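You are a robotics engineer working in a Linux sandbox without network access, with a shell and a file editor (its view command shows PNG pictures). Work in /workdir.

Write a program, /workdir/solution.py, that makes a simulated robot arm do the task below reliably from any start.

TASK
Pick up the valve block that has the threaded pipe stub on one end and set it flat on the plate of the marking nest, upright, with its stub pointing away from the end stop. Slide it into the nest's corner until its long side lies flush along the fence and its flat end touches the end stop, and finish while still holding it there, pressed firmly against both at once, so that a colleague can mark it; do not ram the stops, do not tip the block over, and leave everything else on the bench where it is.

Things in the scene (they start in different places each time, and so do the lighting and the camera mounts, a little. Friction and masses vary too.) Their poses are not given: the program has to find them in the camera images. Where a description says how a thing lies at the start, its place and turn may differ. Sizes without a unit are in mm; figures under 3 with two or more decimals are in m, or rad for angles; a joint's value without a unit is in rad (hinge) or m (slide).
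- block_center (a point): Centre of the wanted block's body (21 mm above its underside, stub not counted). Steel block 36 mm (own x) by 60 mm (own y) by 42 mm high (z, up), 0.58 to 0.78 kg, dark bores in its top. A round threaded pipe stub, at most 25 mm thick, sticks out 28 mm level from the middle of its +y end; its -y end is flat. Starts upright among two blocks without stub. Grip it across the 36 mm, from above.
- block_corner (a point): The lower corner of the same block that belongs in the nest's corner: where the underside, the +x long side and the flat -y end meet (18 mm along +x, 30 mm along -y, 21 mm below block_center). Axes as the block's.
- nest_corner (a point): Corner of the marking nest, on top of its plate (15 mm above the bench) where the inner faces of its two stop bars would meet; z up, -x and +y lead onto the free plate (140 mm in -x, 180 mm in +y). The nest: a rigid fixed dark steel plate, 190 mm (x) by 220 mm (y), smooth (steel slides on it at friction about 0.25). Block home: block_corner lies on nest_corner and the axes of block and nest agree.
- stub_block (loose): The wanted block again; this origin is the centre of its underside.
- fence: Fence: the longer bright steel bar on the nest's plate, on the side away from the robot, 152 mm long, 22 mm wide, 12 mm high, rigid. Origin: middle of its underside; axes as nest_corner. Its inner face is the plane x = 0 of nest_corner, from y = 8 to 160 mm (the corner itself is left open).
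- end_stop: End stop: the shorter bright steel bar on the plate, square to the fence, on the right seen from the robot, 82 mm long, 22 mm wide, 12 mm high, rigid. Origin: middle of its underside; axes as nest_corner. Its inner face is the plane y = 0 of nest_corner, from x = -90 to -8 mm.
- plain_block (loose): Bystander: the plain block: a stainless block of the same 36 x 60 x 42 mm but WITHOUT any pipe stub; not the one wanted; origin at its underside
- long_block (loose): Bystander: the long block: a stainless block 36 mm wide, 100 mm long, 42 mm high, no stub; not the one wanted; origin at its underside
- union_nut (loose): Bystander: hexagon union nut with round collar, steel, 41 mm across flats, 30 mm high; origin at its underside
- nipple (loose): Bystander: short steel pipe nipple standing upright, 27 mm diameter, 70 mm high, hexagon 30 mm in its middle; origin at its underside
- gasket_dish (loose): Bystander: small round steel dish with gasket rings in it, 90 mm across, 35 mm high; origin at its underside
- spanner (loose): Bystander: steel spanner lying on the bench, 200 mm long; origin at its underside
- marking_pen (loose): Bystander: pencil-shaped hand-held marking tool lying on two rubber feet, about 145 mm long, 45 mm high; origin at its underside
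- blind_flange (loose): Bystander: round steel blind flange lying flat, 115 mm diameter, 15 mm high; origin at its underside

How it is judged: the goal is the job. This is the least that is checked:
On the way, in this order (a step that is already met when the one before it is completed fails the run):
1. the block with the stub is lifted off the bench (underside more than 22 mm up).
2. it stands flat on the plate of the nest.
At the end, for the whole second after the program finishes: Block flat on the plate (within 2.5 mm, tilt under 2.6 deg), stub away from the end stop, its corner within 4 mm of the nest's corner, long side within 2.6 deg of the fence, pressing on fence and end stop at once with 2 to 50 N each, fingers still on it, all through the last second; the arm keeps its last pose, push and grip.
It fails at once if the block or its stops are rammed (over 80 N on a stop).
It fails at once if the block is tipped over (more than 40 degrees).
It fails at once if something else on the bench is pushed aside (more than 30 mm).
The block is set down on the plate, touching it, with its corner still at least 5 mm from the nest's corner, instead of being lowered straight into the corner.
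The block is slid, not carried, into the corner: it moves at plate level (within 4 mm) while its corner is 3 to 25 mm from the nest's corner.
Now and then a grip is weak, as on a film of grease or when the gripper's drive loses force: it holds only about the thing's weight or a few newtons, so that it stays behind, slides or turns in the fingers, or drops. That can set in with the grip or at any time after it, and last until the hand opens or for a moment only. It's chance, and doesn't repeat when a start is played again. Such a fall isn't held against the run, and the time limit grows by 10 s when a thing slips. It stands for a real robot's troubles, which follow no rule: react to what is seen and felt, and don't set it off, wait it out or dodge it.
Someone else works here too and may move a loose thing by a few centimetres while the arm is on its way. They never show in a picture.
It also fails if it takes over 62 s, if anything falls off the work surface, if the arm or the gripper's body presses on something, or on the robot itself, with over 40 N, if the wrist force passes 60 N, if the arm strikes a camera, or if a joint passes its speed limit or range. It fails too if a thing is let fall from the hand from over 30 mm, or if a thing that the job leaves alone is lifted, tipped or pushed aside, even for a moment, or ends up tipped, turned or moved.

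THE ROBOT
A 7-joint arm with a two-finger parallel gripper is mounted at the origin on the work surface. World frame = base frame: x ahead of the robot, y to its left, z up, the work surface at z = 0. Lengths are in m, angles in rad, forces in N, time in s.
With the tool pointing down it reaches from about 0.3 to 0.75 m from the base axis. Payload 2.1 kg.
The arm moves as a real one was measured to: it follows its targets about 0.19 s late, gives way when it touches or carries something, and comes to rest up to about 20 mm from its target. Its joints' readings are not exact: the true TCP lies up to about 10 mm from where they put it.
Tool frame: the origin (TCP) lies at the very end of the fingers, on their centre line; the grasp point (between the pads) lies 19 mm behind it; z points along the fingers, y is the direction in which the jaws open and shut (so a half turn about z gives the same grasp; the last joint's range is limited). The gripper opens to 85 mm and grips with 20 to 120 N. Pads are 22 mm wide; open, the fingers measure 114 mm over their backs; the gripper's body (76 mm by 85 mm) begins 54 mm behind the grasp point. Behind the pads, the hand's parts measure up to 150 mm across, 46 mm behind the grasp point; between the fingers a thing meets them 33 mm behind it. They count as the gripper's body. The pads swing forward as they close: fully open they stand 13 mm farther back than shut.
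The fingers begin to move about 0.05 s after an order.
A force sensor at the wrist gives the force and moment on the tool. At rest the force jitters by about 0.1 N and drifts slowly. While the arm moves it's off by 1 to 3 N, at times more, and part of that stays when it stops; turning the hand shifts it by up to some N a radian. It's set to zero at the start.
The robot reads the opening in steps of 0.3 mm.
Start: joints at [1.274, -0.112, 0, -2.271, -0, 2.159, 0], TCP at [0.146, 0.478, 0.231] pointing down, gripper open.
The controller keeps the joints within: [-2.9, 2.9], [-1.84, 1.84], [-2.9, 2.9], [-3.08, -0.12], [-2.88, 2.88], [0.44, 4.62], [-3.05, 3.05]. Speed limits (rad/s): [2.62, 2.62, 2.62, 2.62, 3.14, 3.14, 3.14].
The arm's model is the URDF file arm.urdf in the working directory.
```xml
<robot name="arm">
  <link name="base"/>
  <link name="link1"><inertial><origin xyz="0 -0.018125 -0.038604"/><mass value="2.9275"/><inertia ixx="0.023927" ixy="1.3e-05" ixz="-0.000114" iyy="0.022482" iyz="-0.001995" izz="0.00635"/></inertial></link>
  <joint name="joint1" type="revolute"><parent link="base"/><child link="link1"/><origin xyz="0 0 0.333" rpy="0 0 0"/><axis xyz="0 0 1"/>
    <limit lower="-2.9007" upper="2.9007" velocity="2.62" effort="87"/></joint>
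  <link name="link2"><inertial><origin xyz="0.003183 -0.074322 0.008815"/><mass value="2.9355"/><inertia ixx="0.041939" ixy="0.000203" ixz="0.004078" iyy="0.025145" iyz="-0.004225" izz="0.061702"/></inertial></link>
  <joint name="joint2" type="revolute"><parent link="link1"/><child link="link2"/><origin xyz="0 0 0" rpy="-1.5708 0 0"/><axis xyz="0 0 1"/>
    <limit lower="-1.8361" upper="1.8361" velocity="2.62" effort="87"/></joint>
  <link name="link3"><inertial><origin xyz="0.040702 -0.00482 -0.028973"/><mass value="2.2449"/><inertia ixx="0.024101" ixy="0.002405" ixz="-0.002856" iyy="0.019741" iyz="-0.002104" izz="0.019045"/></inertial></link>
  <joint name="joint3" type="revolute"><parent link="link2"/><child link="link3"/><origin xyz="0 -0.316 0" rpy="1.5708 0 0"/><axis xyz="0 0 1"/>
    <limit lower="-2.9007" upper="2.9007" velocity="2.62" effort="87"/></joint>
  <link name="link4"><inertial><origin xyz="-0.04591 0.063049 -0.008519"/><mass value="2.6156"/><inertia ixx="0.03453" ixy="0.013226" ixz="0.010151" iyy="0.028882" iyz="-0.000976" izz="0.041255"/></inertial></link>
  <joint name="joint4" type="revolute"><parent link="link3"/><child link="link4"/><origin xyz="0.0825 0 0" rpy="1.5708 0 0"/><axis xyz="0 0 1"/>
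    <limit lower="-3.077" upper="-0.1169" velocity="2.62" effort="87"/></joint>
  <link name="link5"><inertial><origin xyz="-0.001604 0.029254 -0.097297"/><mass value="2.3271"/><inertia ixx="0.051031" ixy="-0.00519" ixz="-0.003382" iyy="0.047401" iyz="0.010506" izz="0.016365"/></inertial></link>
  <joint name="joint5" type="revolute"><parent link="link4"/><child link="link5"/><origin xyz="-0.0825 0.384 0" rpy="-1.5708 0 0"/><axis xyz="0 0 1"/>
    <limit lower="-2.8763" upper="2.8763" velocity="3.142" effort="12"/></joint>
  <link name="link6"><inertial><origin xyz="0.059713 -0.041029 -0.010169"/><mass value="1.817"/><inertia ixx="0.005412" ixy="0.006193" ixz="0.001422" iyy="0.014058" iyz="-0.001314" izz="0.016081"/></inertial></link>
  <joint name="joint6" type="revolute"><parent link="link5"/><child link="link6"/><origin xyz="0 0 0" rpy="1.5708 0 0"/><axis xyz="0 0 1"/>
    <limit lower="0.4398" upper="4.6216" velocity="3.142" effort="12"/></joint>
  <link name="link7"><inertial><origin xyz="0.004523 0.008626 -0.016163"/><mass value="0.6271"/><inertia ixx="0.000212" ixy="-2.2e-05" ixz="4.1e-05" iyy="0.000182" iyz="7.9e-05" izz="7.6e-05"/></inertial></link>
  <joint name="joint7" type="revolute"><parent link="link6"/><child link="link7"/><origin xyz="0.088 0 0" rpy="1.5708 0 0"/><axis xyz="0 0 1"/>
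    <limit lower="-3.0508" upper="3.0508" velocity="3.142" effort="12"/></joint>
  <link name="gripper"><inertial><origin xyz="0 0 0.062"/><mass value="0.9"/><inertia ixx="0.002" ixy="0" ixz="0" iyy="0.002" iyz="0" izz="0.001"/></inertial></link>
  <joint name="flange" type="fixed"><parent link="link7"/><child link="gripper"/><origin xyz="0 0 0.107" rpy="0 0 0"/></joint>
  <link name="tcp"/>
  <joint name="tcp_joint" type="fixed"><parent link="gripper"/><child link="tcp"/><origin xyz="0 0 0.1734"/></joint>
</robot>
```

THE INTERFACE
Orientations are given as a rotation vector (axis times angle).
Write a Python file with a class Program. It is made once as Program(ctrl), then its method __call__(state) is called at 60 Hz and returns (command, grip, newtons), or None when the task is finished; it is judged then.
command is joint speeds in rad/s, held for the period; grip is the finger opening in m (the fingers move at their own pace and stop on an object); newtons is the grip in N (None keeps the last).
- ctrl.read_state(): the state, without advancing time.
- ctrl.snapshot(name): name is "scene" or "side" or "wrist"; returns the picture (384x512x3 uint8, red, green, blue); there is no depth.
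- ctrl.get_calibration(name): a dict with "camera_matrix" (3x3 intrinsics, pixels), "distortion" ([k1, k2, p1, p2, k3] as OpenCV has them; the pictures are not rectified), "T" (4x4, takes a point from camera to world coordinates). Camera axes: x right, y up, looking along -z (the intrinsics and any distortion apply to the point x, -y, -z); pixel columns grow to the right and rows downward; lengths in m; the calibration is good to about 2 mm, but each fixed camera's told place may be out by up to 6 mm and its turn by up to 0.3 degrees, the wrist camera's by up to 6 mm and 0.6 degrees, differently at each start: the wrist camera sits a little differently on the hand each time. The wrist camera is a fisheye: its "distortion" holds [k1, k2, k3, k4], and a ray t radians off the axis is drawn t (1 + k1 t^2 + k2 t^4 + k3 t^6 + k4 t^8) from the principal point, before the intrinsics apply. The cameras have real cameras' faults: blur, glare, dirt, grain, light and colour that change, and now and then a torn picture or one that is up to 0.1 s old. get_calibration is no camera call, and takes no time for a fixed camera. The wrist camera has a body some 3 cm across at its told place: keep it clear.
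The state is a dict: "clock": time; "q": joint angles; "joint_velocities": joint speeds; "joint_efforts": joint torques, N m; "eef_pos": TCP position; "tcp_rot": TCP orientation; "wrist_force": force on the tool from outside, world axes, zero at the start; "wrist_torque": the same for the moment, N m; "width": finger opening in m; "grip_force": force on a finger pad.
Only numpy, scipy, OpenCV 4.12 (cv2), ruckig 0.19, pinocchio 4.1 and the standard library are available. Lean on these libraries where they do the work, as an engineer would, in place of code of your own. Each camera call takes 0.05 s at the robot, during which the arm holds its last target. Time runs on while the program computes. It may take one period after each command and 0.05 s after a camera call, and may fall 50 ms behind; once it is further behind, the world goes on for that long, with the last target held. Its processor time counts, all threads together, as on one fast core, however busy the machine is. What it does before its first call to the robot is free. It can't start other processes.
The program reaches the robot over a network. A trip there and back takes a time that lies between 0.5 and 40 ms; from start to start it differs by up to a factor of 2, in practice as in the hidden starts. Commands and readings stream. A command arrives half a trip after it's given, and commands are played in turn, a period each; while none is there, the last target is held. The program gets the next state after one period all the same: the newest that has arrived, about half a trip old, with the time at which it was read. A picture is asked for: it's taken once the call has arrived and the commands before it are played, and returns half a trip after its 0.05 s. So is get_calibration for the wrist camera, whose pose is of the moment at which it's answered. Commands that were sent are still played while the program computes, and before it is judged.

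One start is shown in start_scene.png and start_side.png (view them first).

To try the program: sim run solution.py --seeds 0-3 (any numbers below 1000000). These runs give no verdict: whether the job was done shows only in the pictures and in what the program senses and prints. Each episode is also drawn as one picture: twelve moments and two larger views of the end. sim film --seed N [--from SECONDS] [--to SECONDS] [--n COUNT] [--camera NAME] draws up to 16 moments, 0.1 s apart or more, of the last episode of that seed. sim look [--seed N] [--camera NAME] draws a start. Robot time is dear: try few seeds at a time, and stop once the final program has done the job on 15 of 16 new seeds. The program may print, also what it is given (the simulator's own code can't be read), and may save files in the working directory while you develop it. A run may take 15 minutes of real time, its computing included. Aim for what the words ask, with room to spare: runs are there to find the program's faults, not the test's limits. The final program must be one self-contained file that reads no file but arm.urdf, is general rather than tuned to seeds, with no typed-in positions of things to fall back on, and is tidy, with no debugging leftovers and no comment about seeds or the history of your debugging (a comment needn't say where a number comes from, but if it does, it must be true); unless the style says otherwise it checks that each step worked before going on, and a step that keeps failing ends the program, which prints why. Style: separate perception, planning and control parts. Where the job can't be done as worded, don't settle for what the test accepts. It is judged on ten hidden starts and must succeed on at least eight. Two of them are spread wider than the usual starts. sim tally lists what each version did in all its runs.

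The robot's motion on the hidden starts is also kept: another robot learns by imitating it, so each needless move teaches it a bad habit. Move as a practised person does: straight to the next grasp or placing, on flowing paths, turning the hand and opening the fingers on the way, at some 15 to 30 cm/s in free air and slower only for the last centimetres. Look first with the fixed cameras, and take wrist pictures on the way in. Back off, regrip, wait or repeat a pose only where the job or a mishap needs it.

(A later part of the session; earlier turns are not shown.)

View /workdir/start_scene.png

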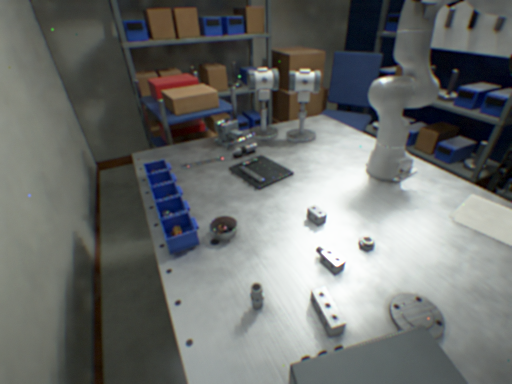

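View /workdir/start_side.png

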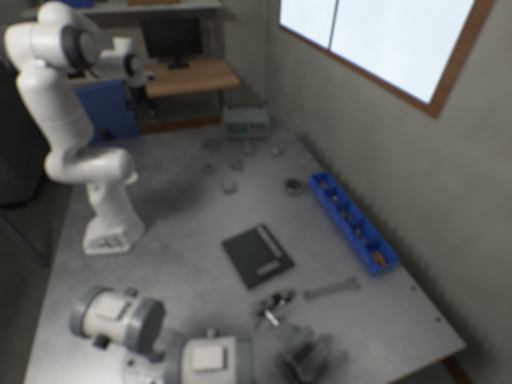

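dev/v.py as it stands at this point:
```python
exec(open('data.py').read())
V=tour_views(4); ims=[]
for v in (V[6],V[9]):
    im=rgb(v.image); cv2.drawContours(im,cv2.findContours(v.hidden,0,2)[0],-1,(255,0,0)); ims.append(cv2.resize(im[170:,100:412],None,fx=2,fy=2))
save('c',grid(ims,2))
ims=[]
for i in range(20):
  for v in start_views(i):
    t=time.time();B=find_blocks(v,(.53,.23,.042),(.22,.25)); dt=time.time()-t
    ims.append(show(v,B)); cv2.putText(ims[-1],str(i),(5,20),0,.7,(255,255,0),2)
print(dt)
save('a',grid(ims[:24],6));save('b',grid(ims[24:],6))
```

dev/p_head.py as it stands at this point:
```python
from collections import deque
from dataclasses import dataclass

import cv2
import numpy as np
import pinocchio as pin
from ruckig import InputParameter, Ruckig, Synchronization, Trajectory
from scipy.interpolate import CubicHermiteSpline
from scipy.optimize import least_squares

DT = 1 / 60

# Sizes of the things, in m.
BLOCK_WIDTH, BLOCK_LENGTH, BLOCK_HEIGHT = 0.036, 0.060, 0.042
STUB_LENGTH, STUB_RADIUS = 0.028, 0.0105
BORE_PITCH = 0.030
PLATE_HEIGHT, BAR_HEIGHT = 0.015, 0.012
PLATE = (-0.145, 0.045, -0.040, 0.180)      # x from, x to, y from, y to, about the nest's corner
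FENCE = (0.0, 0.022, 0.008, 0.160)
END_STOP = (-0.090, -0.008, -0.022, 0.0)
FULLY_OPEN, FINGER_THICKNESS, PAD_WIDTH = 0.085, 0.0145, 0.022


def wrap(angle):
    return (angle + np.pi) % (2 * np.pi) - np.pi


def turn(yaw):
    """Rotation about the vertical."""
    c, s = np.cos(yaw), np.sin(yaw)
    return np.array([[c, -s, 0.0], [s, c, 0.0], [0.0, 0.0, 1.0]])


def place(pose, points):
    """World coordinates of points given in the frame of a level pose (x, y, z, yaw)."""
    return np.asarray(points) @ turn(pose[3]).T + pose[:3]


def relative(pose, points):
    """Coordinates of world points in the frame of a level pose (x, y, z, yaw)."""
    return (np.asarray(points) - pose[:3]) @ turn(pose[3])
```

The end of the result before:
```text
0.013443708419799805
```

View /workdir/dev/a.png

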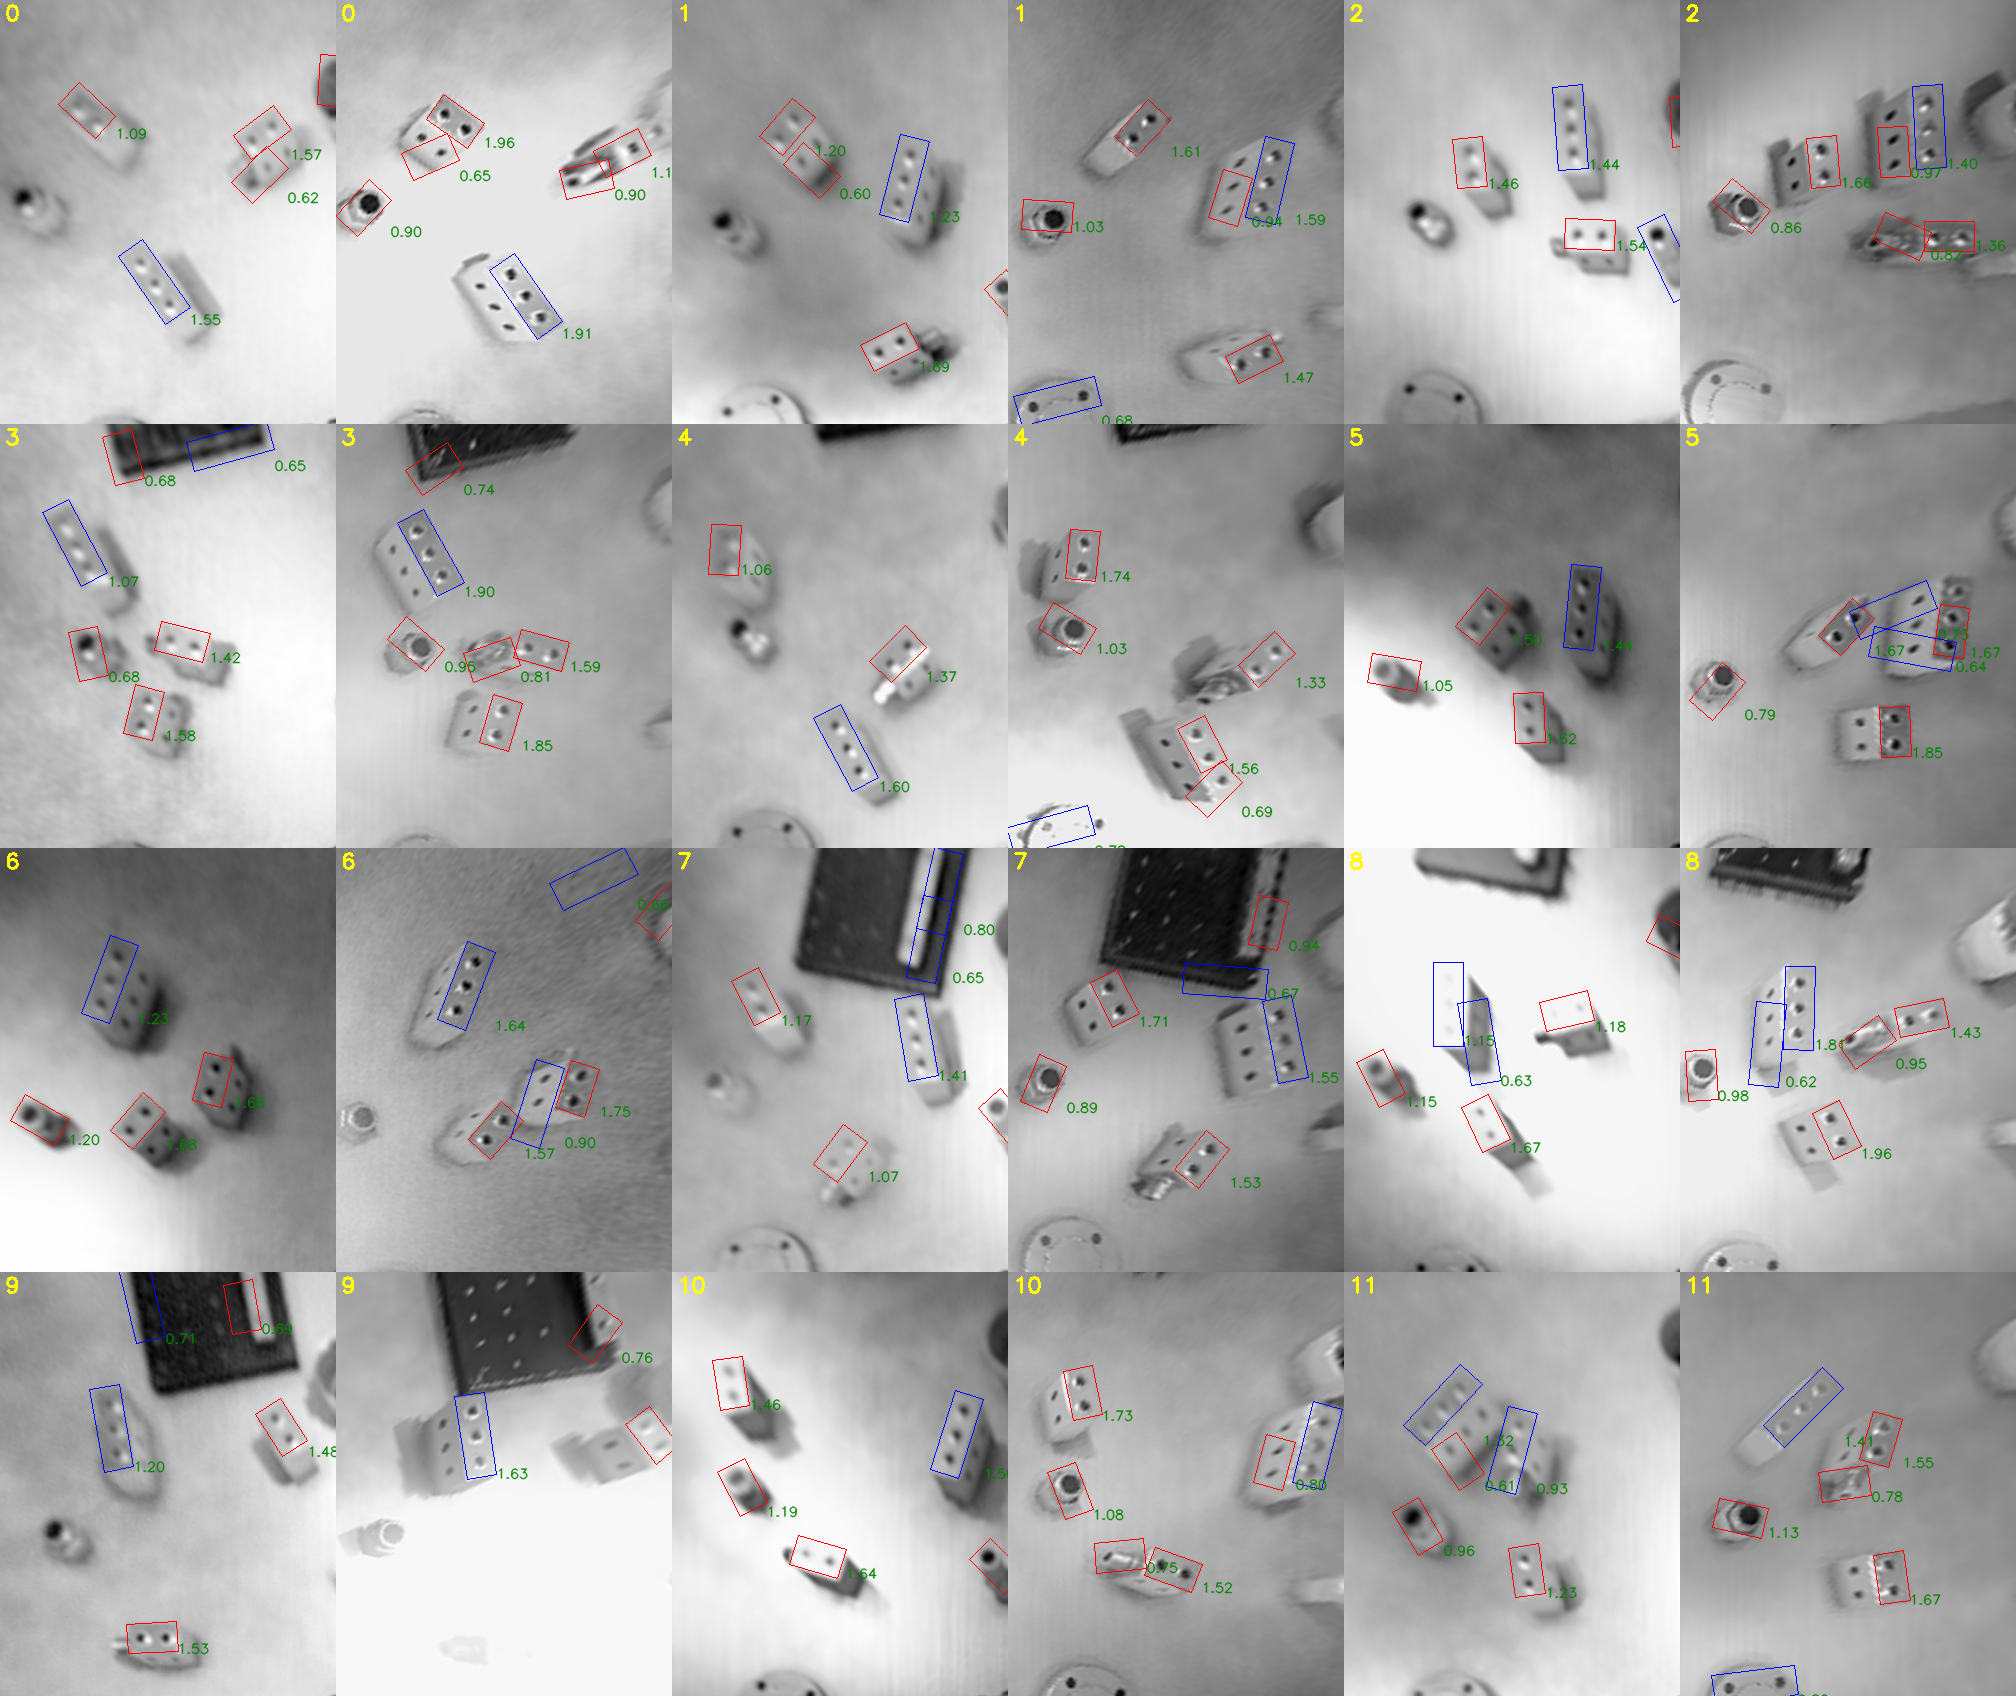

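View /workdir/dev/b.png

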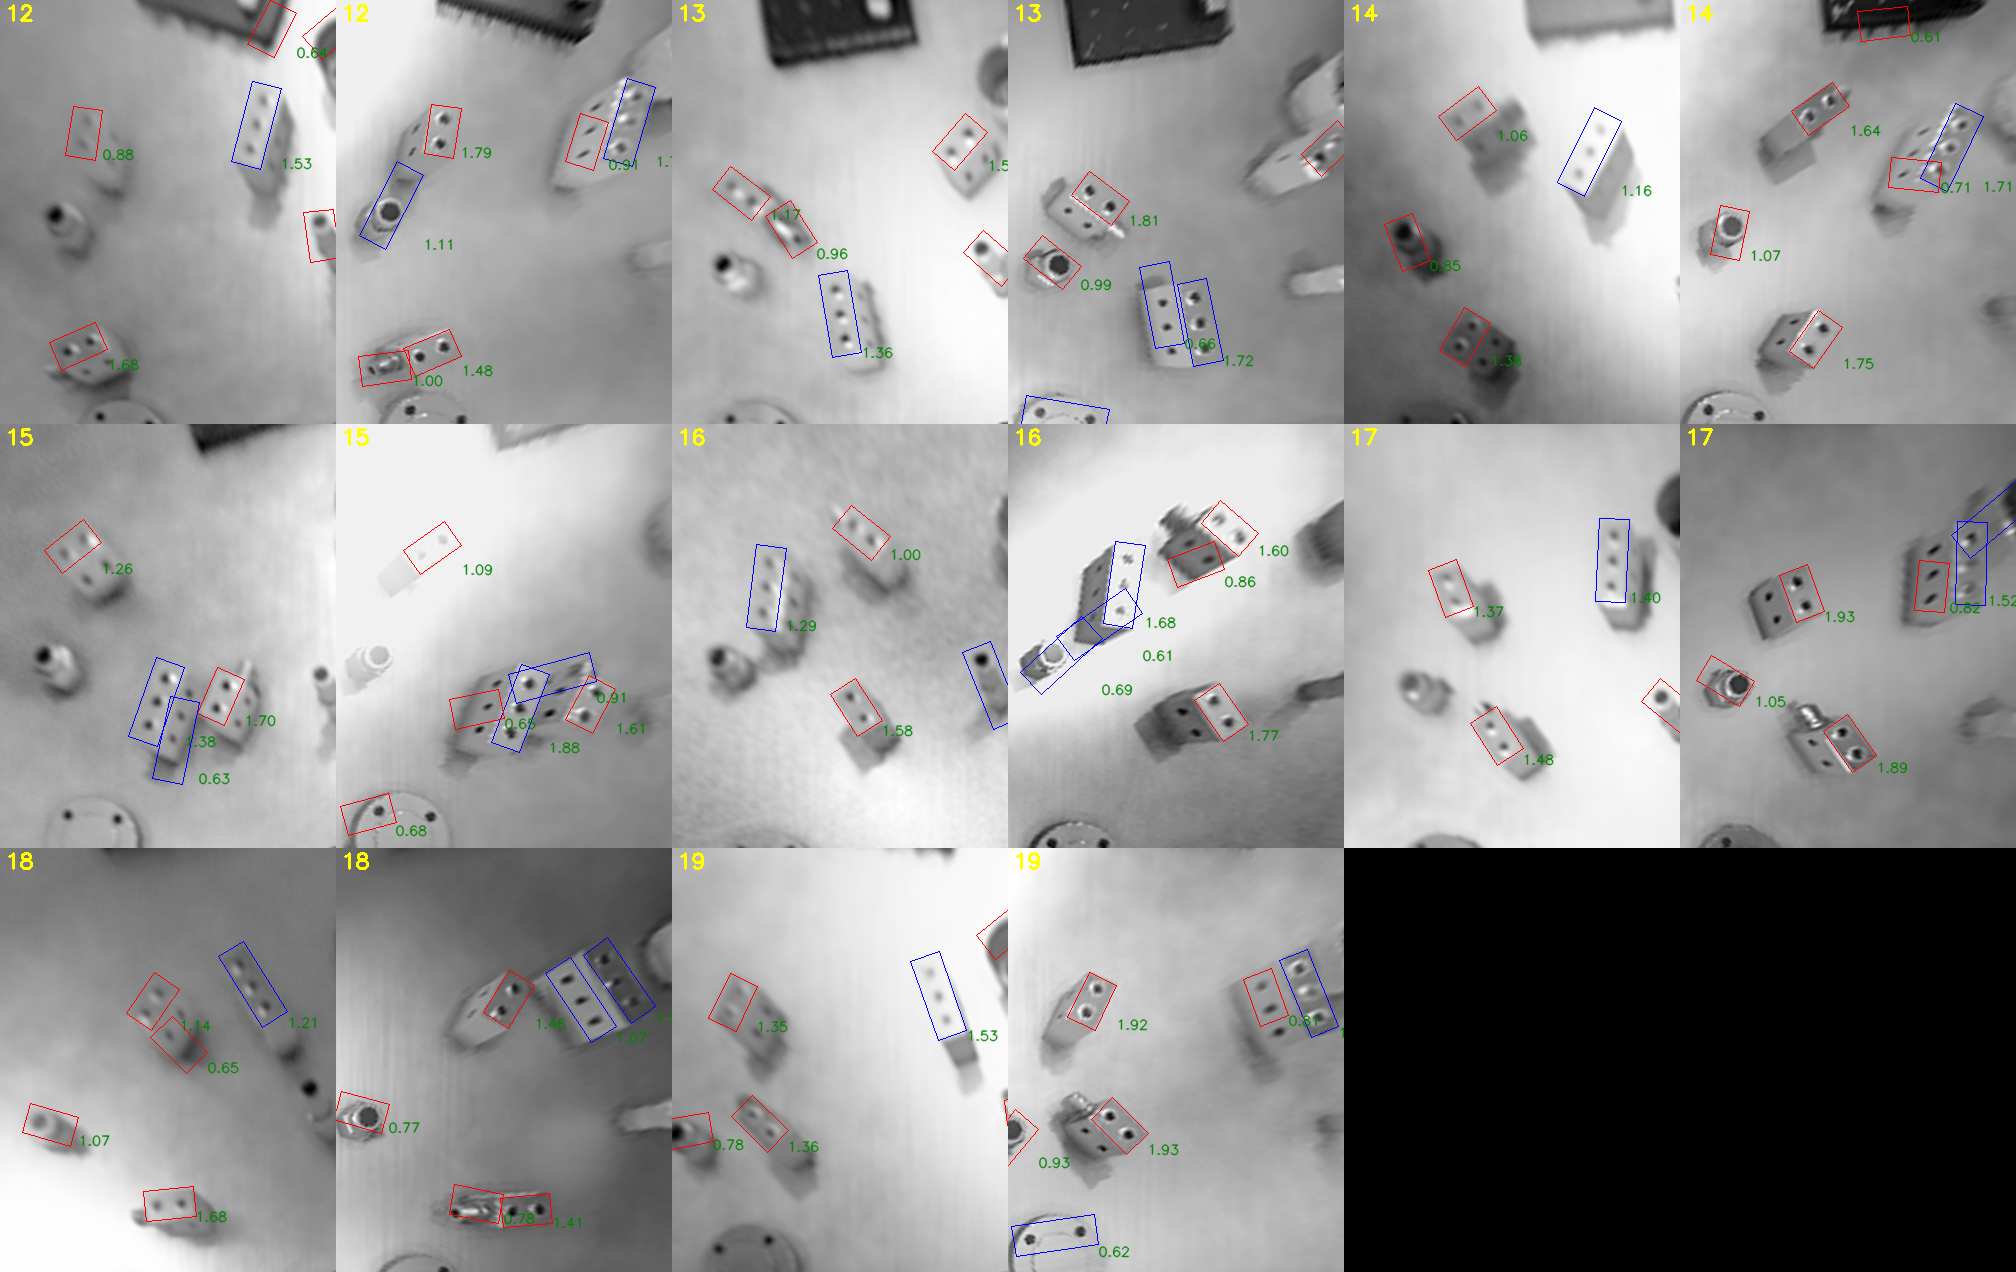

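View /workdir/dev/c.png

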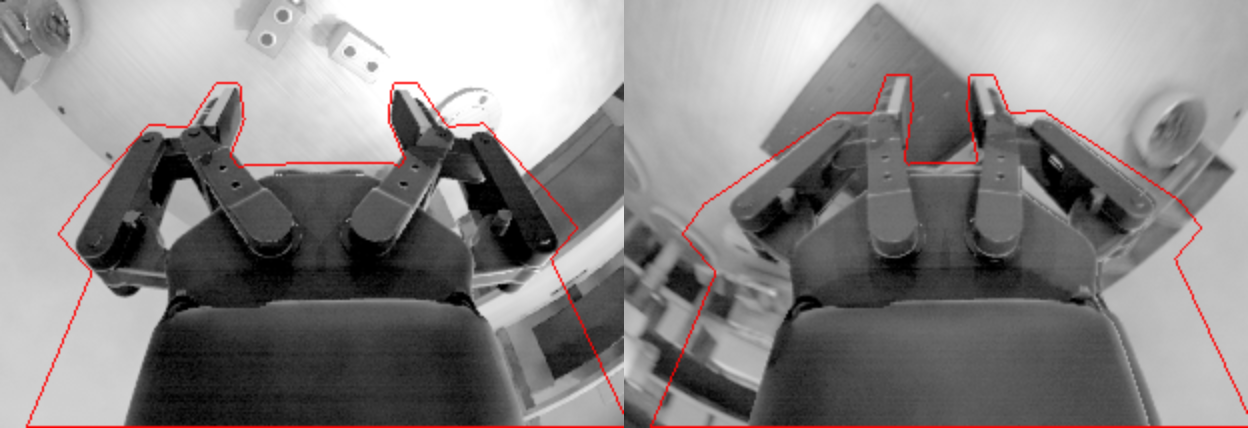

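```bash
cd /workdir/dev; cat > labels.py <<'E'
LAB={0:(262,133,-1,.7),1:(218,346,1,-.5),2:(246,234,-1,0),3:(183,217,-1,-.2),4:(226,230,-1,1),5:(140,192,.7,-1),6:(214,232,.3,-1),7:(168,305,-.6,1),8:(222,163,-1,.2),9:(152,365,-1,0),10:(146,285,-1,-.3),11:(185,175,-.3,1),12:(79,346,-1,.4),13:(69,193,1,.7),15:(222,272,.4,-1),16:(190,108,-1,-.8),17:(152,312,-.6,-1),18:(169,356,-1,.1),19:(88,275,-1,-1)}
LAB={k:(np.array([.53+(v[0]-168)*.0012,.23+(v[1]-212)*.0012]),np.array(v[2:])) for k,v in LAB.items()}
def samples():
    out=[]
    sets=[(i,start_views(i)) for i in LAB]+[(i,tour_views(s)[2:8]) for i,s in ((3,4),(5,5),(6,6))]
    for i,V in sets:
        for k,v in enumerate(V):
            B=find_blocks(v,(.53,.23,.042),(.22,.25)); B=[b for b in B if not b.long and b.score>1.05][:2]
            for b in B:
                for s in (0,1):
                    pose=b.pose+[0,0,0,s*np.pi]
                    y=np.linalg.norm(pose[:2]-LAB[i][0])<.04 and turn(pose[3])[:2,1]@LAB[i][1]>0
                    out.append((i,'scene' if len(v.distortion)==5 else 'far' if len(V)==2 else 'near',v,pose,y))
    return out
E
cat > v.py <<'E'
exec(open('data.py').read()+open('labels.py').read())
def stub_pts():
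    a=np.arange(12)*np.pi/6
    return np.array([(STUB_RADIUS*np.cos(t),y,-.021+STUB_RADIUS*np.sin(t)) for y in (.03,.058) for t in a])
S=samples(); rows=[]
for want in (1,0):
  ims=[]
  for i,kind,v,pose,y in sorted(S,key=lambda s:s[1]):
    if y!=want: continue
    sp=v.onto_level(place(pose,stub_pts()),.021); pl=Plan(v,np.r_[place(pose,(0,.04,-.021)),pose[3]],(.048,.048),.0008); im=rgb(pl.image)
    for P,c in ((sp,(255,0,0)),(v.onto_level(place(pose,box_corners((-.018,.018,-.03,.03),-.042,0)),.021),(0,0,255))):
        cv2.polylines(im,[cv2.convexHull(pl.cells(P).round().astype('i4'))],True,c)
    cv2.putText(im,f'{i}{kind[0]}',(2,12),0,.45,(255,255,0)); ims.append(im)
  save('ab'[want],grid(ims[:176],16))
E
OMP_NUM_THREADS=1 python v.py
```

View /workdir/dev/b.png

View /workdir/dev/a.png

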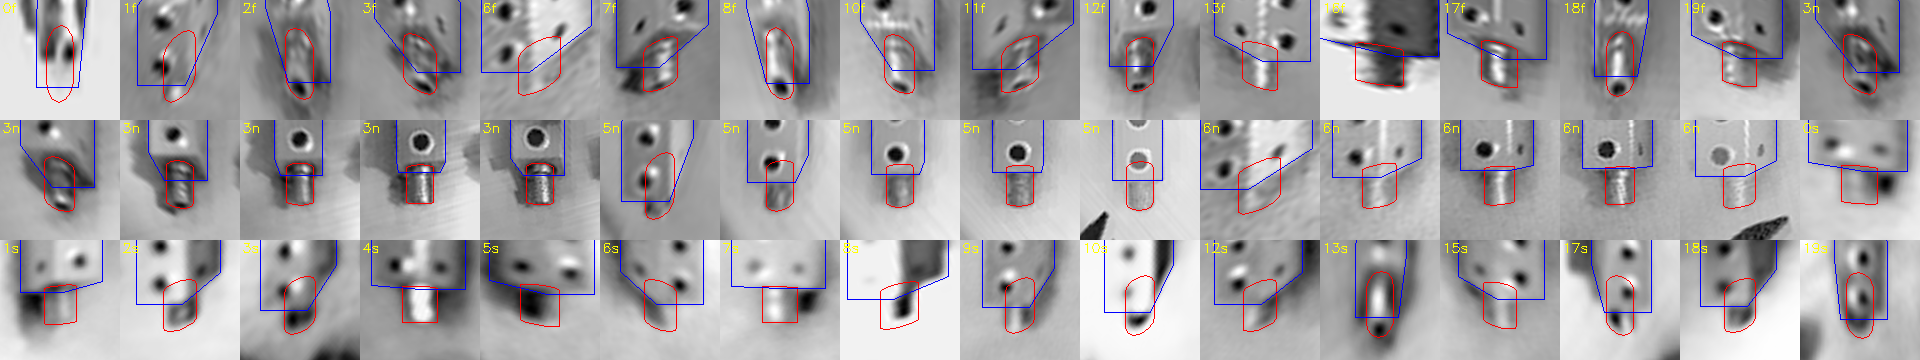

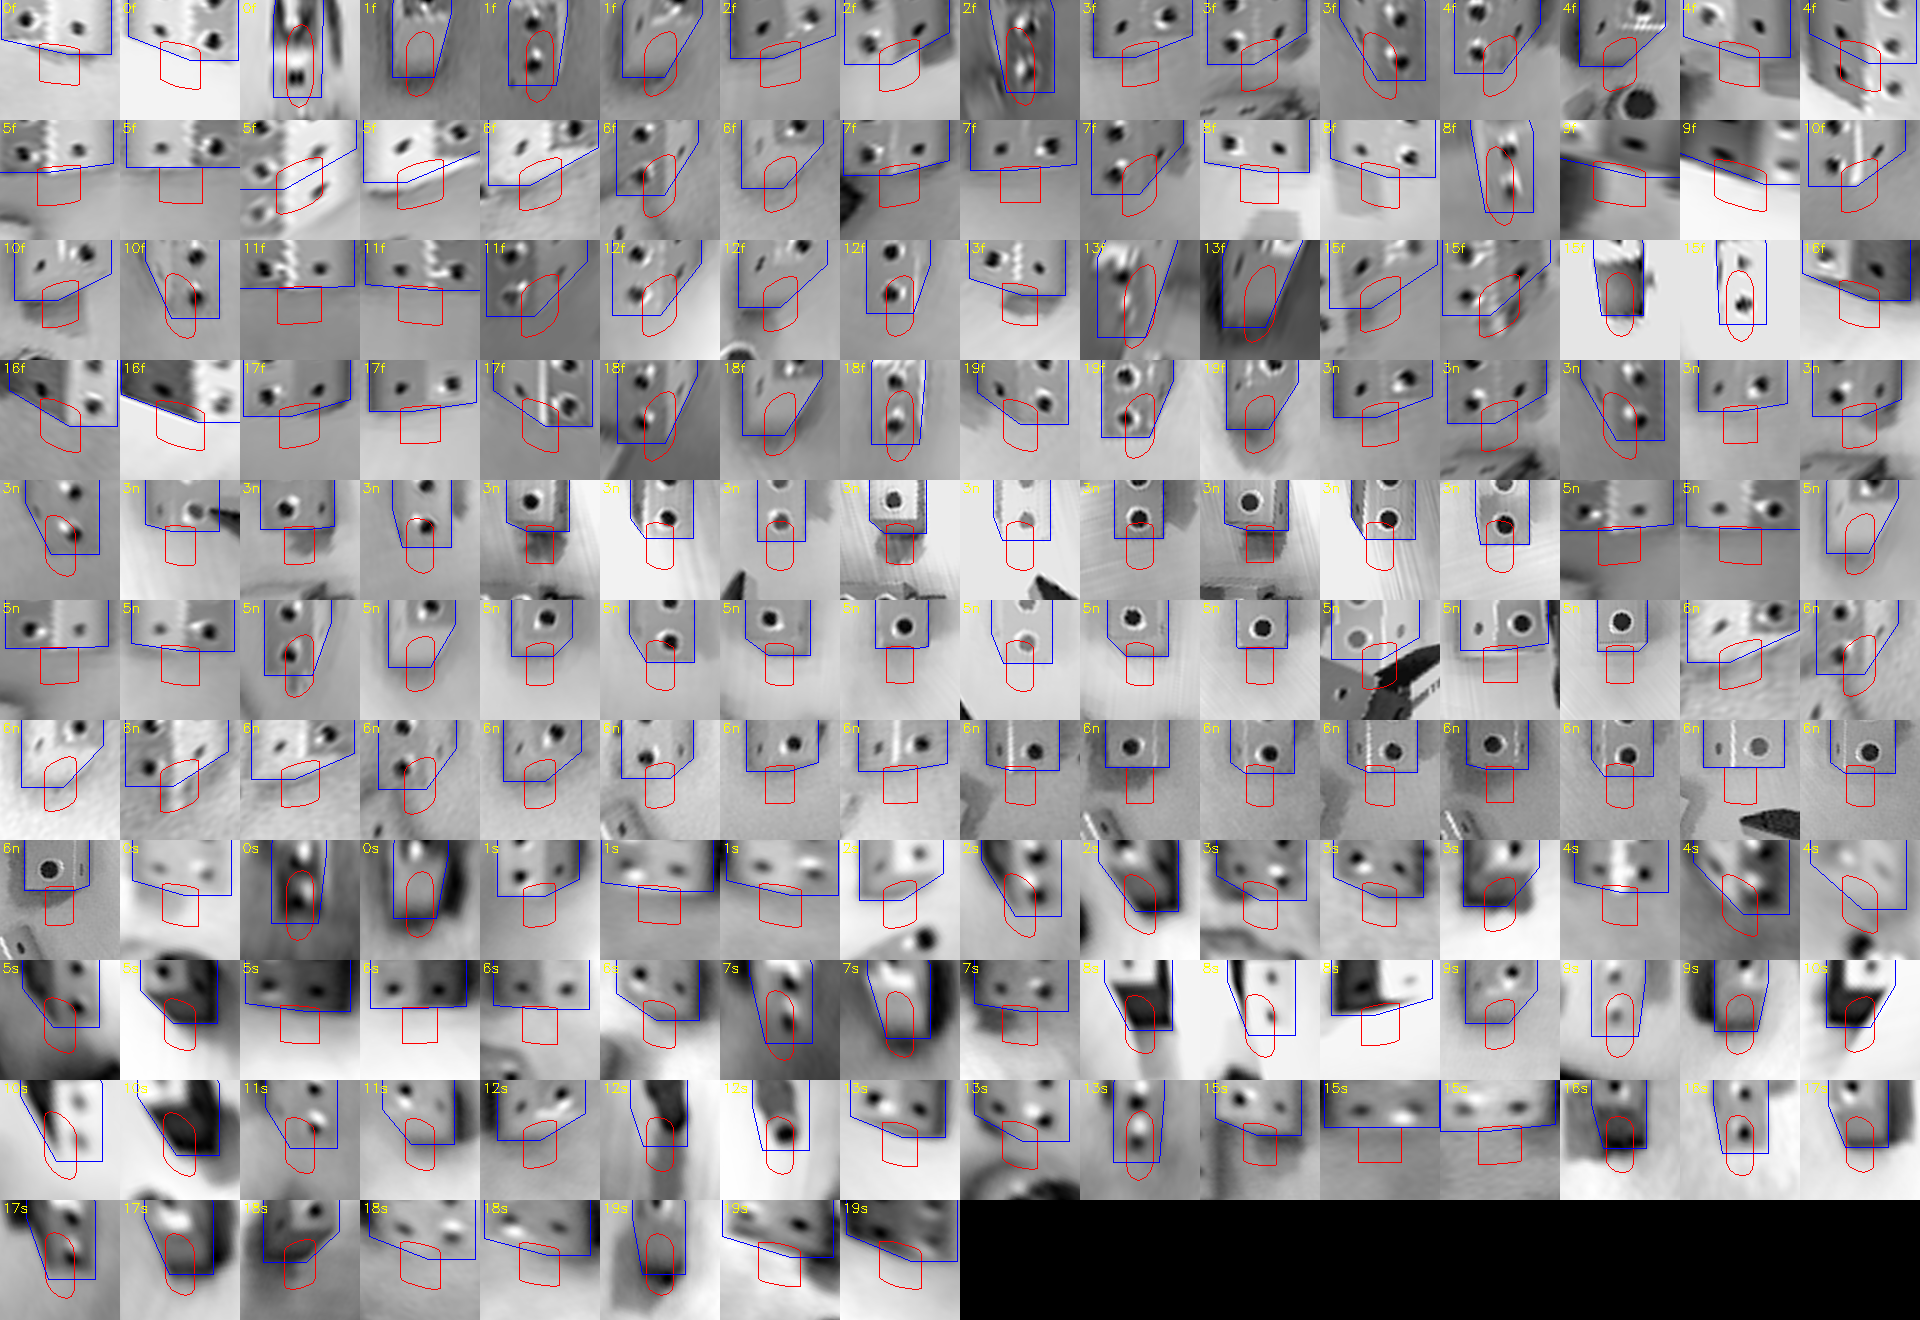

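```bash
cd /workdir/dev; cat > feat.py <<'E'
def stub_features(view,pose):
    level=pose[2]-BLOCK_HEIGHT/2
    plan=Plan(view,np.r_[place(pose,(0,.044,-BLOCK_HEIGHT/2)),pose[3]],(.04,.04),.001)
    def mask(points,margin=0): return hull_mask(plan.image.shape,plan.cells(view.onto_level(place(pose,points),level)),margin)>0
    a=np.arange(12)*np.pi/6
    tube=[(STUB_RADIUS*np.cos(t),y,-.021+STUB_RADIUS*np.sin(t)) for y in (.03,.058) for t in a]
    body=box_corners((-.018,.018,-.03,.03),-.042,0)
    px=view.footprint(pose[:3])*1e3
    m=int(round(np.clip(px*.9,2,4)))
    stub=mask(tube,1)&plan.seen
    B=mask(body,m); 
    inner=cv2.erode(mask(body[[2-1,3,5,7]]).astype('u1'),np.ones((2*m+1,2*m+1)))>0
    facing=relative(pose,view.eye)[1]>.03
    stub&=~B|(inner&facing)
    around=~mask(tube,m+1)&~B&plan.seen
    near=around&mask(tube,m+11)
    if stub.sum()<20 or near.sum()<30: return None
    out=[stub.sum(),px]
    for s in (.8,1.6):
        sm=cv2.GaussianBlur(plan.image,None,s); gy,gx=np.gradient(sm); g=np.hypot(gx,gy)
        lap=abs(sm-cv2.GaussianBlur(plan.image,None,s*2.2))
        for e in (g,lap,abs(gx),abs(gy)):
            out+=[np.median(e[stub]),np.mean(e[stub]),np.median(e[near]),np.mean(e[near])]
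    return np.array(out)
E
cat > v.py <<'E'
exec(open('data.py').read()+open('labels.py').read()+open('feat.py').read())
S=[(s,stub_features(s[2],s[3])) for s in samples()]; print(len(S)); S=[(s,f) for s,f in S if f is not None]; print(len(S))
F=np.array([f for s,f in S]); Y=np.array([s[4] for s,f in S]); K=np.array([s[1] for s,f in S])
def auc(x,y): return (x[y][:,None]>x[~y]).mean()
for j,name in enumerate([a+b for a in('.8','1.6') for b in ('g','lap','gx','gy')]):
    f=F[:,2+4*j:6+4*j]
    for nm,x in (('med',f[:,0]),('mean',f[:,1]),('med/med',f[:,0]/(f[:,2]+.002)),('mean/mean',f[:,1]/(f[:,3]+.002)),('med/mean',f[:,0]/(f[:,3]+.002)),('med/mean6',f[:,0]/(f[:,3]+.006))):
        print(name,nm,[round(auc(x[K==k],Y[K==k]),3) for k in('scene','far','near')])
E
OMP_NUM_THREADS=1 python v.py
```

```text
216
216
.8g med [np.float64(1.0), np.float64(0.991), np.float64(0.994)]
.8g mean [np.float64(0.988), np.float64(0.985), np.float64(0.99)]
.8g med/med [np.float64(0.988), np.float64(0.983), np.float64(0.98)]
.8g mean/mean [np.float64(0.965), np.float64(0.988), np.float64(0.98)]
.8g med/mean [np.float64(0.987), np.float64(0.986), np.float64(0.98)]
.8g med/mean6 [np.float64(0.994), np.float64(0.989), np.float64(0.985)]
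.8lap med [np.float64(0.984), np.float64(0.984), np.float64(0.993)]
.8lap mean [np.float64(0.967), np.float64(0.983), np.float64(0.985)]
.8lap med/med [np.float64(0.975), np.float64(0.982), np.float64(0.995)]
.8lap mean/mean [np.float64(0.952), np.float64(0.99), np.float64(0.987)]
.8lap med/mean [np.float64(0.974), np.float64(0.983), np.float64(0.991)]
.8lap med/mean6 [np.float64(0.981), np.float64(0.986), np.float64(0.998)]
.8gx med [np.float64(0.998), np.float64(0.985), np.float64(0.998)]
.8gx mean [np.float64(0.985), np.float64(0.979), np.float64(0.995)]
.8gx med/med [np.float64(0.999), np.float64(0.989), np.float64(0.985)]
.8gx mean/mean [np.float64(0.985), np.float64(0.984), np.float64(0.983)]
.8gx med/mean [np.float64(0.999), np.float64(0.986), np.float64(0.981)]
.8gx med/mean6 [np.float64(1.0), np.float64(0.988), np.float64(0.99)]
.8gy med [np.float64(0.867), np.float64(0.979), np.float64(0.963)]
.8gy mean [np.float64(0.927), np.float64(0.976), np.float64(0.959)]
.8gy med/med [np.float64(0.866), np.float64(0.984), np.float64(0.919)]
.8gy mean/mean [np.float64(0.861), np.float64(0.986), np.float64(0.957)]
.8gy med/mean [np.float64(0.833), np.float64(0.985), np.float64(0.931)]
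.8gy med/mean6 [np.float64(0.856), np.float64(0.989), np.float64(0.95)]
1.6g med [np.float64(1.0), np.float64(0.99), np.float64(0.992)]
1.6g mean [np.float64(0.987), np.float64(0.981), np.float64(0.987)]
1.6g med/med [np.float64(0.982), np.float64(0.983), np.float64(0.978)]
1.6g mean/mean [np.float64(0.958), np.float64(0.984), np.float64(0.977)]
1.6g med/mean [np.float64(0.982), np.float64(0.984), np.float64(0.977)]
1.6g med/mean6 [np.float64(0.993), np.float64(0.988), np.float64(0.986)]
1.6lap med [np.float64(0.979), np.float64(0.976), np.float64(0.983)]
1.6lap mean [np.float64(0.965), np.float64(0.976), np.float64(0.976)]
1.6lap med/med [np.float64(0.96), np.float64(0.979), np.float64(0.995)]
1.6lap mean/mean [np.float64(0.923), np.float64(0.981), np.float64(0.986)]
1.6lap med/mean [np.float64(0.95), np.float64(0.977), np.float64(0.994)]
1.6lap med/mean6 [np.float64(0.961), np.float64(0.977), np.float64(0.999)]
1.6gx med [np.float64(0.998), np.float64(0.984), np.float64(0.994)]
1.6gx mean [np.float64(0.984), np.float64(0.973), np.float64(0.995)]
1.6gx med/med [np.float64(0.999), np.float64(0.989), np.float64(0.981)]
1.6gx mean/mean [np.float64(0.985), np.float64(0.982), np.float64(0.977)]
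1.6gx med/mean [np.float64(0.999), np.float64(0.988), np.float64(0.981)]
1.6gx med/mean6 [np.float64(1.0), np.float64(0.989), np.float64(0.987)]
1.6gy med [np.float64(0.829), np.float64(0.958), np.float64(0.892)]
1.6gy mean [np.float64(0.911), np.float64(0.967), np.float64(0.898)]
1.6gy med/med [np.float64(0.851), np.float64(0.971), np.float64(0.78)]
1.6gy mean/mean [np.float64(0.849), np.float64(0.981), np.float64(0.882)]
1.6gy med/mean [np.float64(0.818), np.float64(0.975), np.float64(0.799)]
1.6gy med/mean6 [np.float64(0.819), np.float64(0.977), np.float64(0.848)]
```

```bash
cd /workdir/dev; cat > v.py <<'E'
exec(open('data.py').read()+open('labels.py').read()+open('feat.py').read())
S=[(s,stub_features(s[2],s[3])) for s in samples()]
F=np.array([f for s,f in S]); Y=np.array([s[4] for s,f in S]); K=np.array([s[1] for s,f in S]); I=np.array([s[0] for s,f in S])
r=lambda j,e:np.log((F[:,2+4*j]+.0005)/(F[:,5+4*j]+e))
for nm,x in (('gx',r(2,.01)),('lap',r(1,.01)),('both',(r(2,.01)+r(1,.01))/2)):
  print(nm)
  for k in('scene','far','near'):
    m=K==k; o=np.argsort(x); p=[j for j in o if m[j] and Y[j]]; n=[j for j in o[::-1] if m[j] and not Y[j]]
    print(' ',k,'pos',' '.join(f'{x[j]:.2f}({F[j,0]:.0f},{F[j,1]:.1f})' for j in p[:8]),'med %.2f'%np.median(x[p]))
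    print(' ',k,'neg',' '.join(f'{x[j]:.2f}({F[j,0]:.0f},{F[j,1]:.1f})' for j in n[:8]),'med %.2f'%np.median(x[n]))
E
OMP_NUM_THREADS=1 python v.py
```

```text
gx
  scene pos -0.35(741,4.4) 0.02(221,4.3) 0.03(776,4.7) 0.05(804,3.5) 0.11(526,3.7) 0.14(970,5.1) 0.19(602,3.2) 0.22(700,2.8) med 0.36
  scene neg -0.50(886,3.8) -0.63(851,3.3) -0.89(871,3.6) -0.98(709,4.4) -1.02(860,4.0) -1.05(860,3.1) -1.15(347,3.3) -1.25(893,3.5) med -1.63
  far pos -0.16(591,6.7) 0.18(920,6.0) 0.26(1016,7.3) 0.35(951,6.4) 0.38(1154,8.3) 0.45(862,5.5) 0.50(795,4.0) 0.61(748,4.3) med 0.61
  far neg 0.72(535,6.9) -0.35(332,5.0) -0.43(45,8.3) -0.51(46,9.2) -0.56(714,4.4) -0.59(675,5.6) -0.72(725,7.5) -0.83(732,5.0) med -1.52
  near pos -0.14(666,6.4) 0.19(766,2.9) 0.26(904,5.8) 0.31(828,4.3) 0.35(675,3.5) 0.46(737,2.3) 0.49(735,1.8) 0.70(671,2.1) med 0.71
  near neg 0.46(274,4.1) 0.14(610,5.1) -0.48(354,4.8) -0.50(432,3.8) -0.64(718,2.8) -0.70(540,1.7) -0.78(673,2.3) -0.83(645,2.2) med -1.25
lap
  scene pos -1.21(741,4.4) -0.92(221,4.3) -0.91(776,4.7) -0.83(804,3.5) -0.60(526,3.7) -0.56(380,4.0) -0.39(569,3.7) -0.33(700,2.8) med -0.31
  scene neg -0.24(886,3.8) -0.80(860,4.0) -0.95(932,5.9) -1.08(893,3.5) -1.15(860,3.1) -1.16(851,3.3) -1.22(871,3.6) -1.30(795,3.2) med -1.69
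  far pos -0.54(591,6.7) -0.15(1154,8.3) -0.05(903,7.4) 0.06(1016,7.3) 0.15(174,6.7) 0.18(748,4.3) 0.27(951,6.4) 0.37(920,6.0) med 0.37
  far neg 0.30(535,6.9) -0.09(714,4.4) -0.27(46,9.2) -0.67(725,7.5) -0.83(45,8.3) -0.85(675,5.6) -0.95(332,5.0) -0.97(944,7.5) med -1.66
  near pos -0.40(666,6.4) -0.15(675,3.5) 0.11(214,5.3) 0.19(702,2.5) 0.19(904,5.8) 0.22(766,2.9) 0.28(671,2.1) 0.31(580,2.1) med 0.33
  near neg -0.08(274,4.1) -0.45(610,5.1) -0.66(683,2.4) -0.72(657,1.6) -0.73(691,1.7) -0.78(673,2.3) -0.81(718,2.8) -0.81(717,2.3) med -1.15
both
  scene pos -0.78(741,4.4) -0.45(221,4.3) -0.44(776,4.7) -0.39(804,3.5) -0.25(526,3.7) -0.06(602,3.2) -0.05(700,2.8) -0.03(380,4.0) med 0.03
  scene neg -0.37(886,3.8) -0.89(851,3.3) -0.91(860,4.0) -1.06(871,3.6) -1.10(860,3.1) -1.15(932,5.9) -1.16(893,3.5) -1.25(709,4.4) med -1.65
  far pos -0.35(591,6.7) 0.12(1154,8.3) 0.16(1016,7.3) 0.27(920,6.0) 0.31(951,6.4) 0.33(903,7.4) 0.40(748,4.3) 0.41(862,5.5) med 0.41
  far neg 0.51(535,6.9) -0.32(714,4.4) -0.39(46,9.2) -0.63(45,8.3) -0.65(332,5.0) -0.69(725,7.5) -0.72(675,5.6) -0.97(945,6.7) med -1.61
  near pos -0.27(666,6.4) 0.10(675,3.5) 0.21(766,2.9) 0.22(904,5.8) 0.34(828,4.3) 0.41(214,5.3) 0.42(737,2.3) 0.49(671,2.1) med 0.49
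  near neg 0.19(274,4.1) -0.15(610,5.1) -0.72(432,3.8) -0.72(718,2.8) -0.75(683,2.4) -0.78(673,2.3) -0.80(354,4.8) -0.87(540,1.7) med -1.22
```

```bash
cd /workdir/dev; cat >> p_block.py <<'E'


def stub_evidence(view, pose):
    """Evidence for a stub on the +y end: its threads and shading against the plain bench."""
    level = pose[2] - BLOCK_HEIGHT / 2
    middle = place(pose, (0, (BLOCK_LENGTH + STUB_LENGTH) / 2, -BLOCK_HEIGHT / 2))
    plan = Plan(view, np.r_[middle, pose[3]], (0.04, 0.04), 0.001)

    def mask(points, margin=0):
        return hull_mask(plan.image.shape, plan.cells(view.onto_level(place(pose, points), level)), margin)

    footprint = 1000 * view.footprint(middle)
    blur = int(round(np.clip(0.9 * footprint, 2, 4)))
    covered = mask(BODY, blur)
    stub = mask(STUB, 1) & ~covered
    if relative(pose, view.eye)[1] > BLOCK_LENGTH / 2:
        stub |= mask(STUB, 1) & cv2.erode(mask(BODY[1::2]), np.ones((2 * blur + 1,) * 2))
    stub = (stub > 0) & plan.seen
    around = (mask(STUB, blur + 11) & ~mask(STUB, blur + 1) & ~covered > 0) & plan.seen
    if stub.sum() < 60 or around.sum() < 60:
        return 0.0, 0.0
    smooth = cv2.GaussianBlur(plan.image, None, 0.8)
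    textures = abs(np.gradient(smooth, axis=1)), abs(smooth - cv2.GaussianBlur(plan.image, None, 1.8))
    ratio = np.mean([np.log((np.median(t[stub]) + 0.0005) / (t[around].mean() + 0.01)) for t in textures])
    return float(np.clip(ratio + 0.4, -1, 1)), min(1.0, stub.sum() / 600) * 2 / max(footprint, 2)


def bore_outline():
    """The rims of the two top bores, about the middle of the block's top."""
    angles = np.arange(16) * np.pi / 8
    outward = np.c_[np.cos(angles), np.sin(angles), 0 * angles]
    return np.array([((0, y, 0) + BORE_RADIUS * out, np.cross((0, 0, 1), out), out)
                     for y in (-BORE_PITCH / 2, BORE_PITCH / 2) for out in outward])


def refine_block(view, pose):
    """Fit the pose of a block's top, height included, to its bores. None if they don't fit."""
    change, found = fit_outline([view], [bore_outline()], lambda p, points: place(pose + p, points),
                                np.array([0.01, 0.01, 0.012, 0.2]), (3, 2))
    return pose + change if found >= 20 else None
E
python - <<'E'
s=open('p_head.py').read().replace("BORE_PITCH = 0.030","BORE_PITCH, BORE_RADIUS = 0.030, 0.0063")
open('p_head.py','w').write(s)
s=open('p_block.py').read()
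s='''BODY = box_corners((-BLOCK_WIDTH / 2, BLOCK_WIDTH / 2, -BLOCK_LENGTH / 2, BLOCK_LENGTH / 2), -BLOCK_HEIGHT, 0)
STUB = np.array([(STUB_RADIUS * np.cos(a), BLOCK_LENGTH / 2 + y, STUB_RADIUS * np.sin(a) - BLOCK_HEIGHT / 2)
                 for y in (0, STUB_LENGTH) for a in np.arange(12) * np.pi / 6])


'''+s
open('p_block.py','w').write(s)
E
cat > v.py <<'E'
exec(open('data.py').read()+open('labels.py').read())
U=np.array([1e3,1e3,1e3,57.3])
for i,s in ((3,4),(5,5),(6,6)):
  for back in (0,.05):
    print(s,back)
    for v in tour_views(s,back)[3:8]:
        B=[b for b in find_blocks(v,np.r_[LAB[i][0],.046],(.07,.07)) if not b.long][:1]
        if not B: print('-'); continue
        t=time.time();r=refine_block(v,B[0].pose);dt=time.time()-t
        if r is None: print('no fit');continue
        px=find_edges(v,place(r,bore_outline()[:,0]),bore_outline()[:,1]@turn(r[3]).T,bore_outline()[:,2]@turn(r[3]).T,2)
        rad=np.median(np.sum((px[0]-v.project(place(r,bore_outline()[:,0])))*px[1],1))
        print('  ',v.onto_level(r[:3],.046)[:2]*1e3,r*U,round(B[0].score,2),round(dt,3),round(rad,2),np.array([stub_evidence(v,r+[0,0,0,a]) for a in (0,np.pi)]).ravel())
E
OMP_NUM_THREADS=1 python v.py
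```

```text
4 0
   [579.9  232.13] [581.16 231.75  44.83 -75.73] 1.52 0.006 -0.25 [-1.    0.2   0.74  0.52]
   [571.7  234.53] [574.68 234.23  41.79 -74.59] 1.63 0.006 -0.5 [-1.    0.37  0.58  0.73]
   [575.62 231.56] [578.08 231.99  40.38 104.8 ] 1.54 0.006 -0.25 [ 0.96  0.88 -1.    0.59]
   [556.47 240.71] [557.13 241.    43.82 105.58] 1.65 0.006 -0.25 [ 1.    0.95 -0.97  0.68]
   [554.86 241.63] [554.26 241.66  47.11 105.95] 1.71 0.006 0.0 [ 0.97  1.   -0.71  0.7 ]
4 0.05
   [567.7  245.75] [568.88 245.41  44.9  -73.89] 1.53 0.005 -0.25 [-1.    0.22  0.71  0.52]
   [558.62 245.62] [561.7  245.35  41.65 -73.26] 1.64 0.005 -0.5 [-1.    0.37  0.56  0.73]
   [568.95 235.15] [571.11 235.54  41.05 -74.92] 1.54 0.005 -0.25 [-1.    0.59  0.97  0.88]
   [556.44 240.79] [557.1  241.08  43.81 105.63] 1.66 0.007 -0.25 [ 1.    0.95 -0.96  0.68]
   [554.84 241.6 ] [554.26 241.63  47.07 106.04] 1.71 0.006 0.0 [ 0.97  1.   -0.7   0.7 ]
5 0
   [548.73 185.21] [ 550.08  184.56   44.59 -141.43] 1.49 0.005 -0.25 [ 0.29  0.2  -1.    0.54]
   [526.56 202.3 ] [529.34 201.44  40.93  41.47] 1.59 0.005 -0.5 [-1.    0.78  1.    0.5 ]
   [516.91 205.9 ] [518.72 205.82  38.15  41.93] 1.45 0.005 -0.25 [-1.    0.91  0.91  0.83]
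   [509.09 208.42] [509.47 208.47  43.12  42.2 ] 1.44 0.005 -0.25 [-1.    0.95  1.    0.93]
   [506.71 209.32] [506.64 209.37  46.23  42.07] 1.75 0.005 0.0 [-0.86  1.    1.    0.84]
5 0.05
   [537.76 199.21] [ 539.77  198.29   43.93 -139.94] 1.64 0.006 -0.5 [ 0.57  0.2  -1.    0.54]
   [513.72 212.88] [516.44 212.08  41.08  42.17] 1.58 0.005 -0.5 [-1.    0.77  1.    0.5 ]
   [510.08 209.23] [511.24 209.18  40.94  42.42] 1.44 0.006 -0.25 [-1.    0.91  0.92  0.84]
   [509.12 208.43] [509.5  208.48  43.11  42.3 ] 1.44 0.005 -0.25 [-1.    0.95  1.    0.93]
   [506.74 209.28] [506.59 209.37  46.5   42.09] 1.75 0.005 0.0 [-0.86  1.    1.    0.84]
6 0
   [637.52 226.6 ] [ 638.86  226.25   44.95 -164.13] 1.68 0.006 -0.25 [ 0.18  0.36 -0.52  0.42]
   [631.39 230.06] [ 634.03  229.87   43.16 -164.59] 1.65 0.01 -0.25 [ 0.52  0.56 -0.65  0.59]
   [599.78 252.4 ] [ 601.9   253.06   42.14 -163.4 ] 1.83 0.01 -0.25 [ 0.95  0.76 -0.92  0.74]
   [592.29 255.14] [ 592.29  255.14   46.   -162.99] 1.86 0.006 -0.12 [ 1.    0.83 -0.74  0.79]
   [590.23 255.81] [ 588.98  255.73   47.64 -162.43] 1.77 0.006 0.0 [ 0.86  0.87 -0.95  0.95]
6 0.05
   [625.45 241.63] [ 626.7   241.32   45.03 -164.22] 1.75 0.006 -0.25 [ 0.2   0.37 -0.51  0.42]
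   [618.89 242.1 ] [ 620.88  241.99   43.86 -163.21] 1.72 0.006 -0.25 [ 0.55  0.55 -0.63  0.58]
   [593.14 256.4 ] [ 595.01  256.99   42.6  -163.02] 1.82 0.005 -0.25 [ 0.94  0.76 -0.93  0.74]
   [592.27 255.09] [ 592.61  255.24   45.26 -162.96] 1.86 0.005 0.0 [ 1.    0.83 -0.76  0.79]
   [590.2  255.84] [ 589.11  255.77   47.41 -162.52] 1.77 0.005 0.0 [ 0.87  0.87 -0.94  0.95]
```

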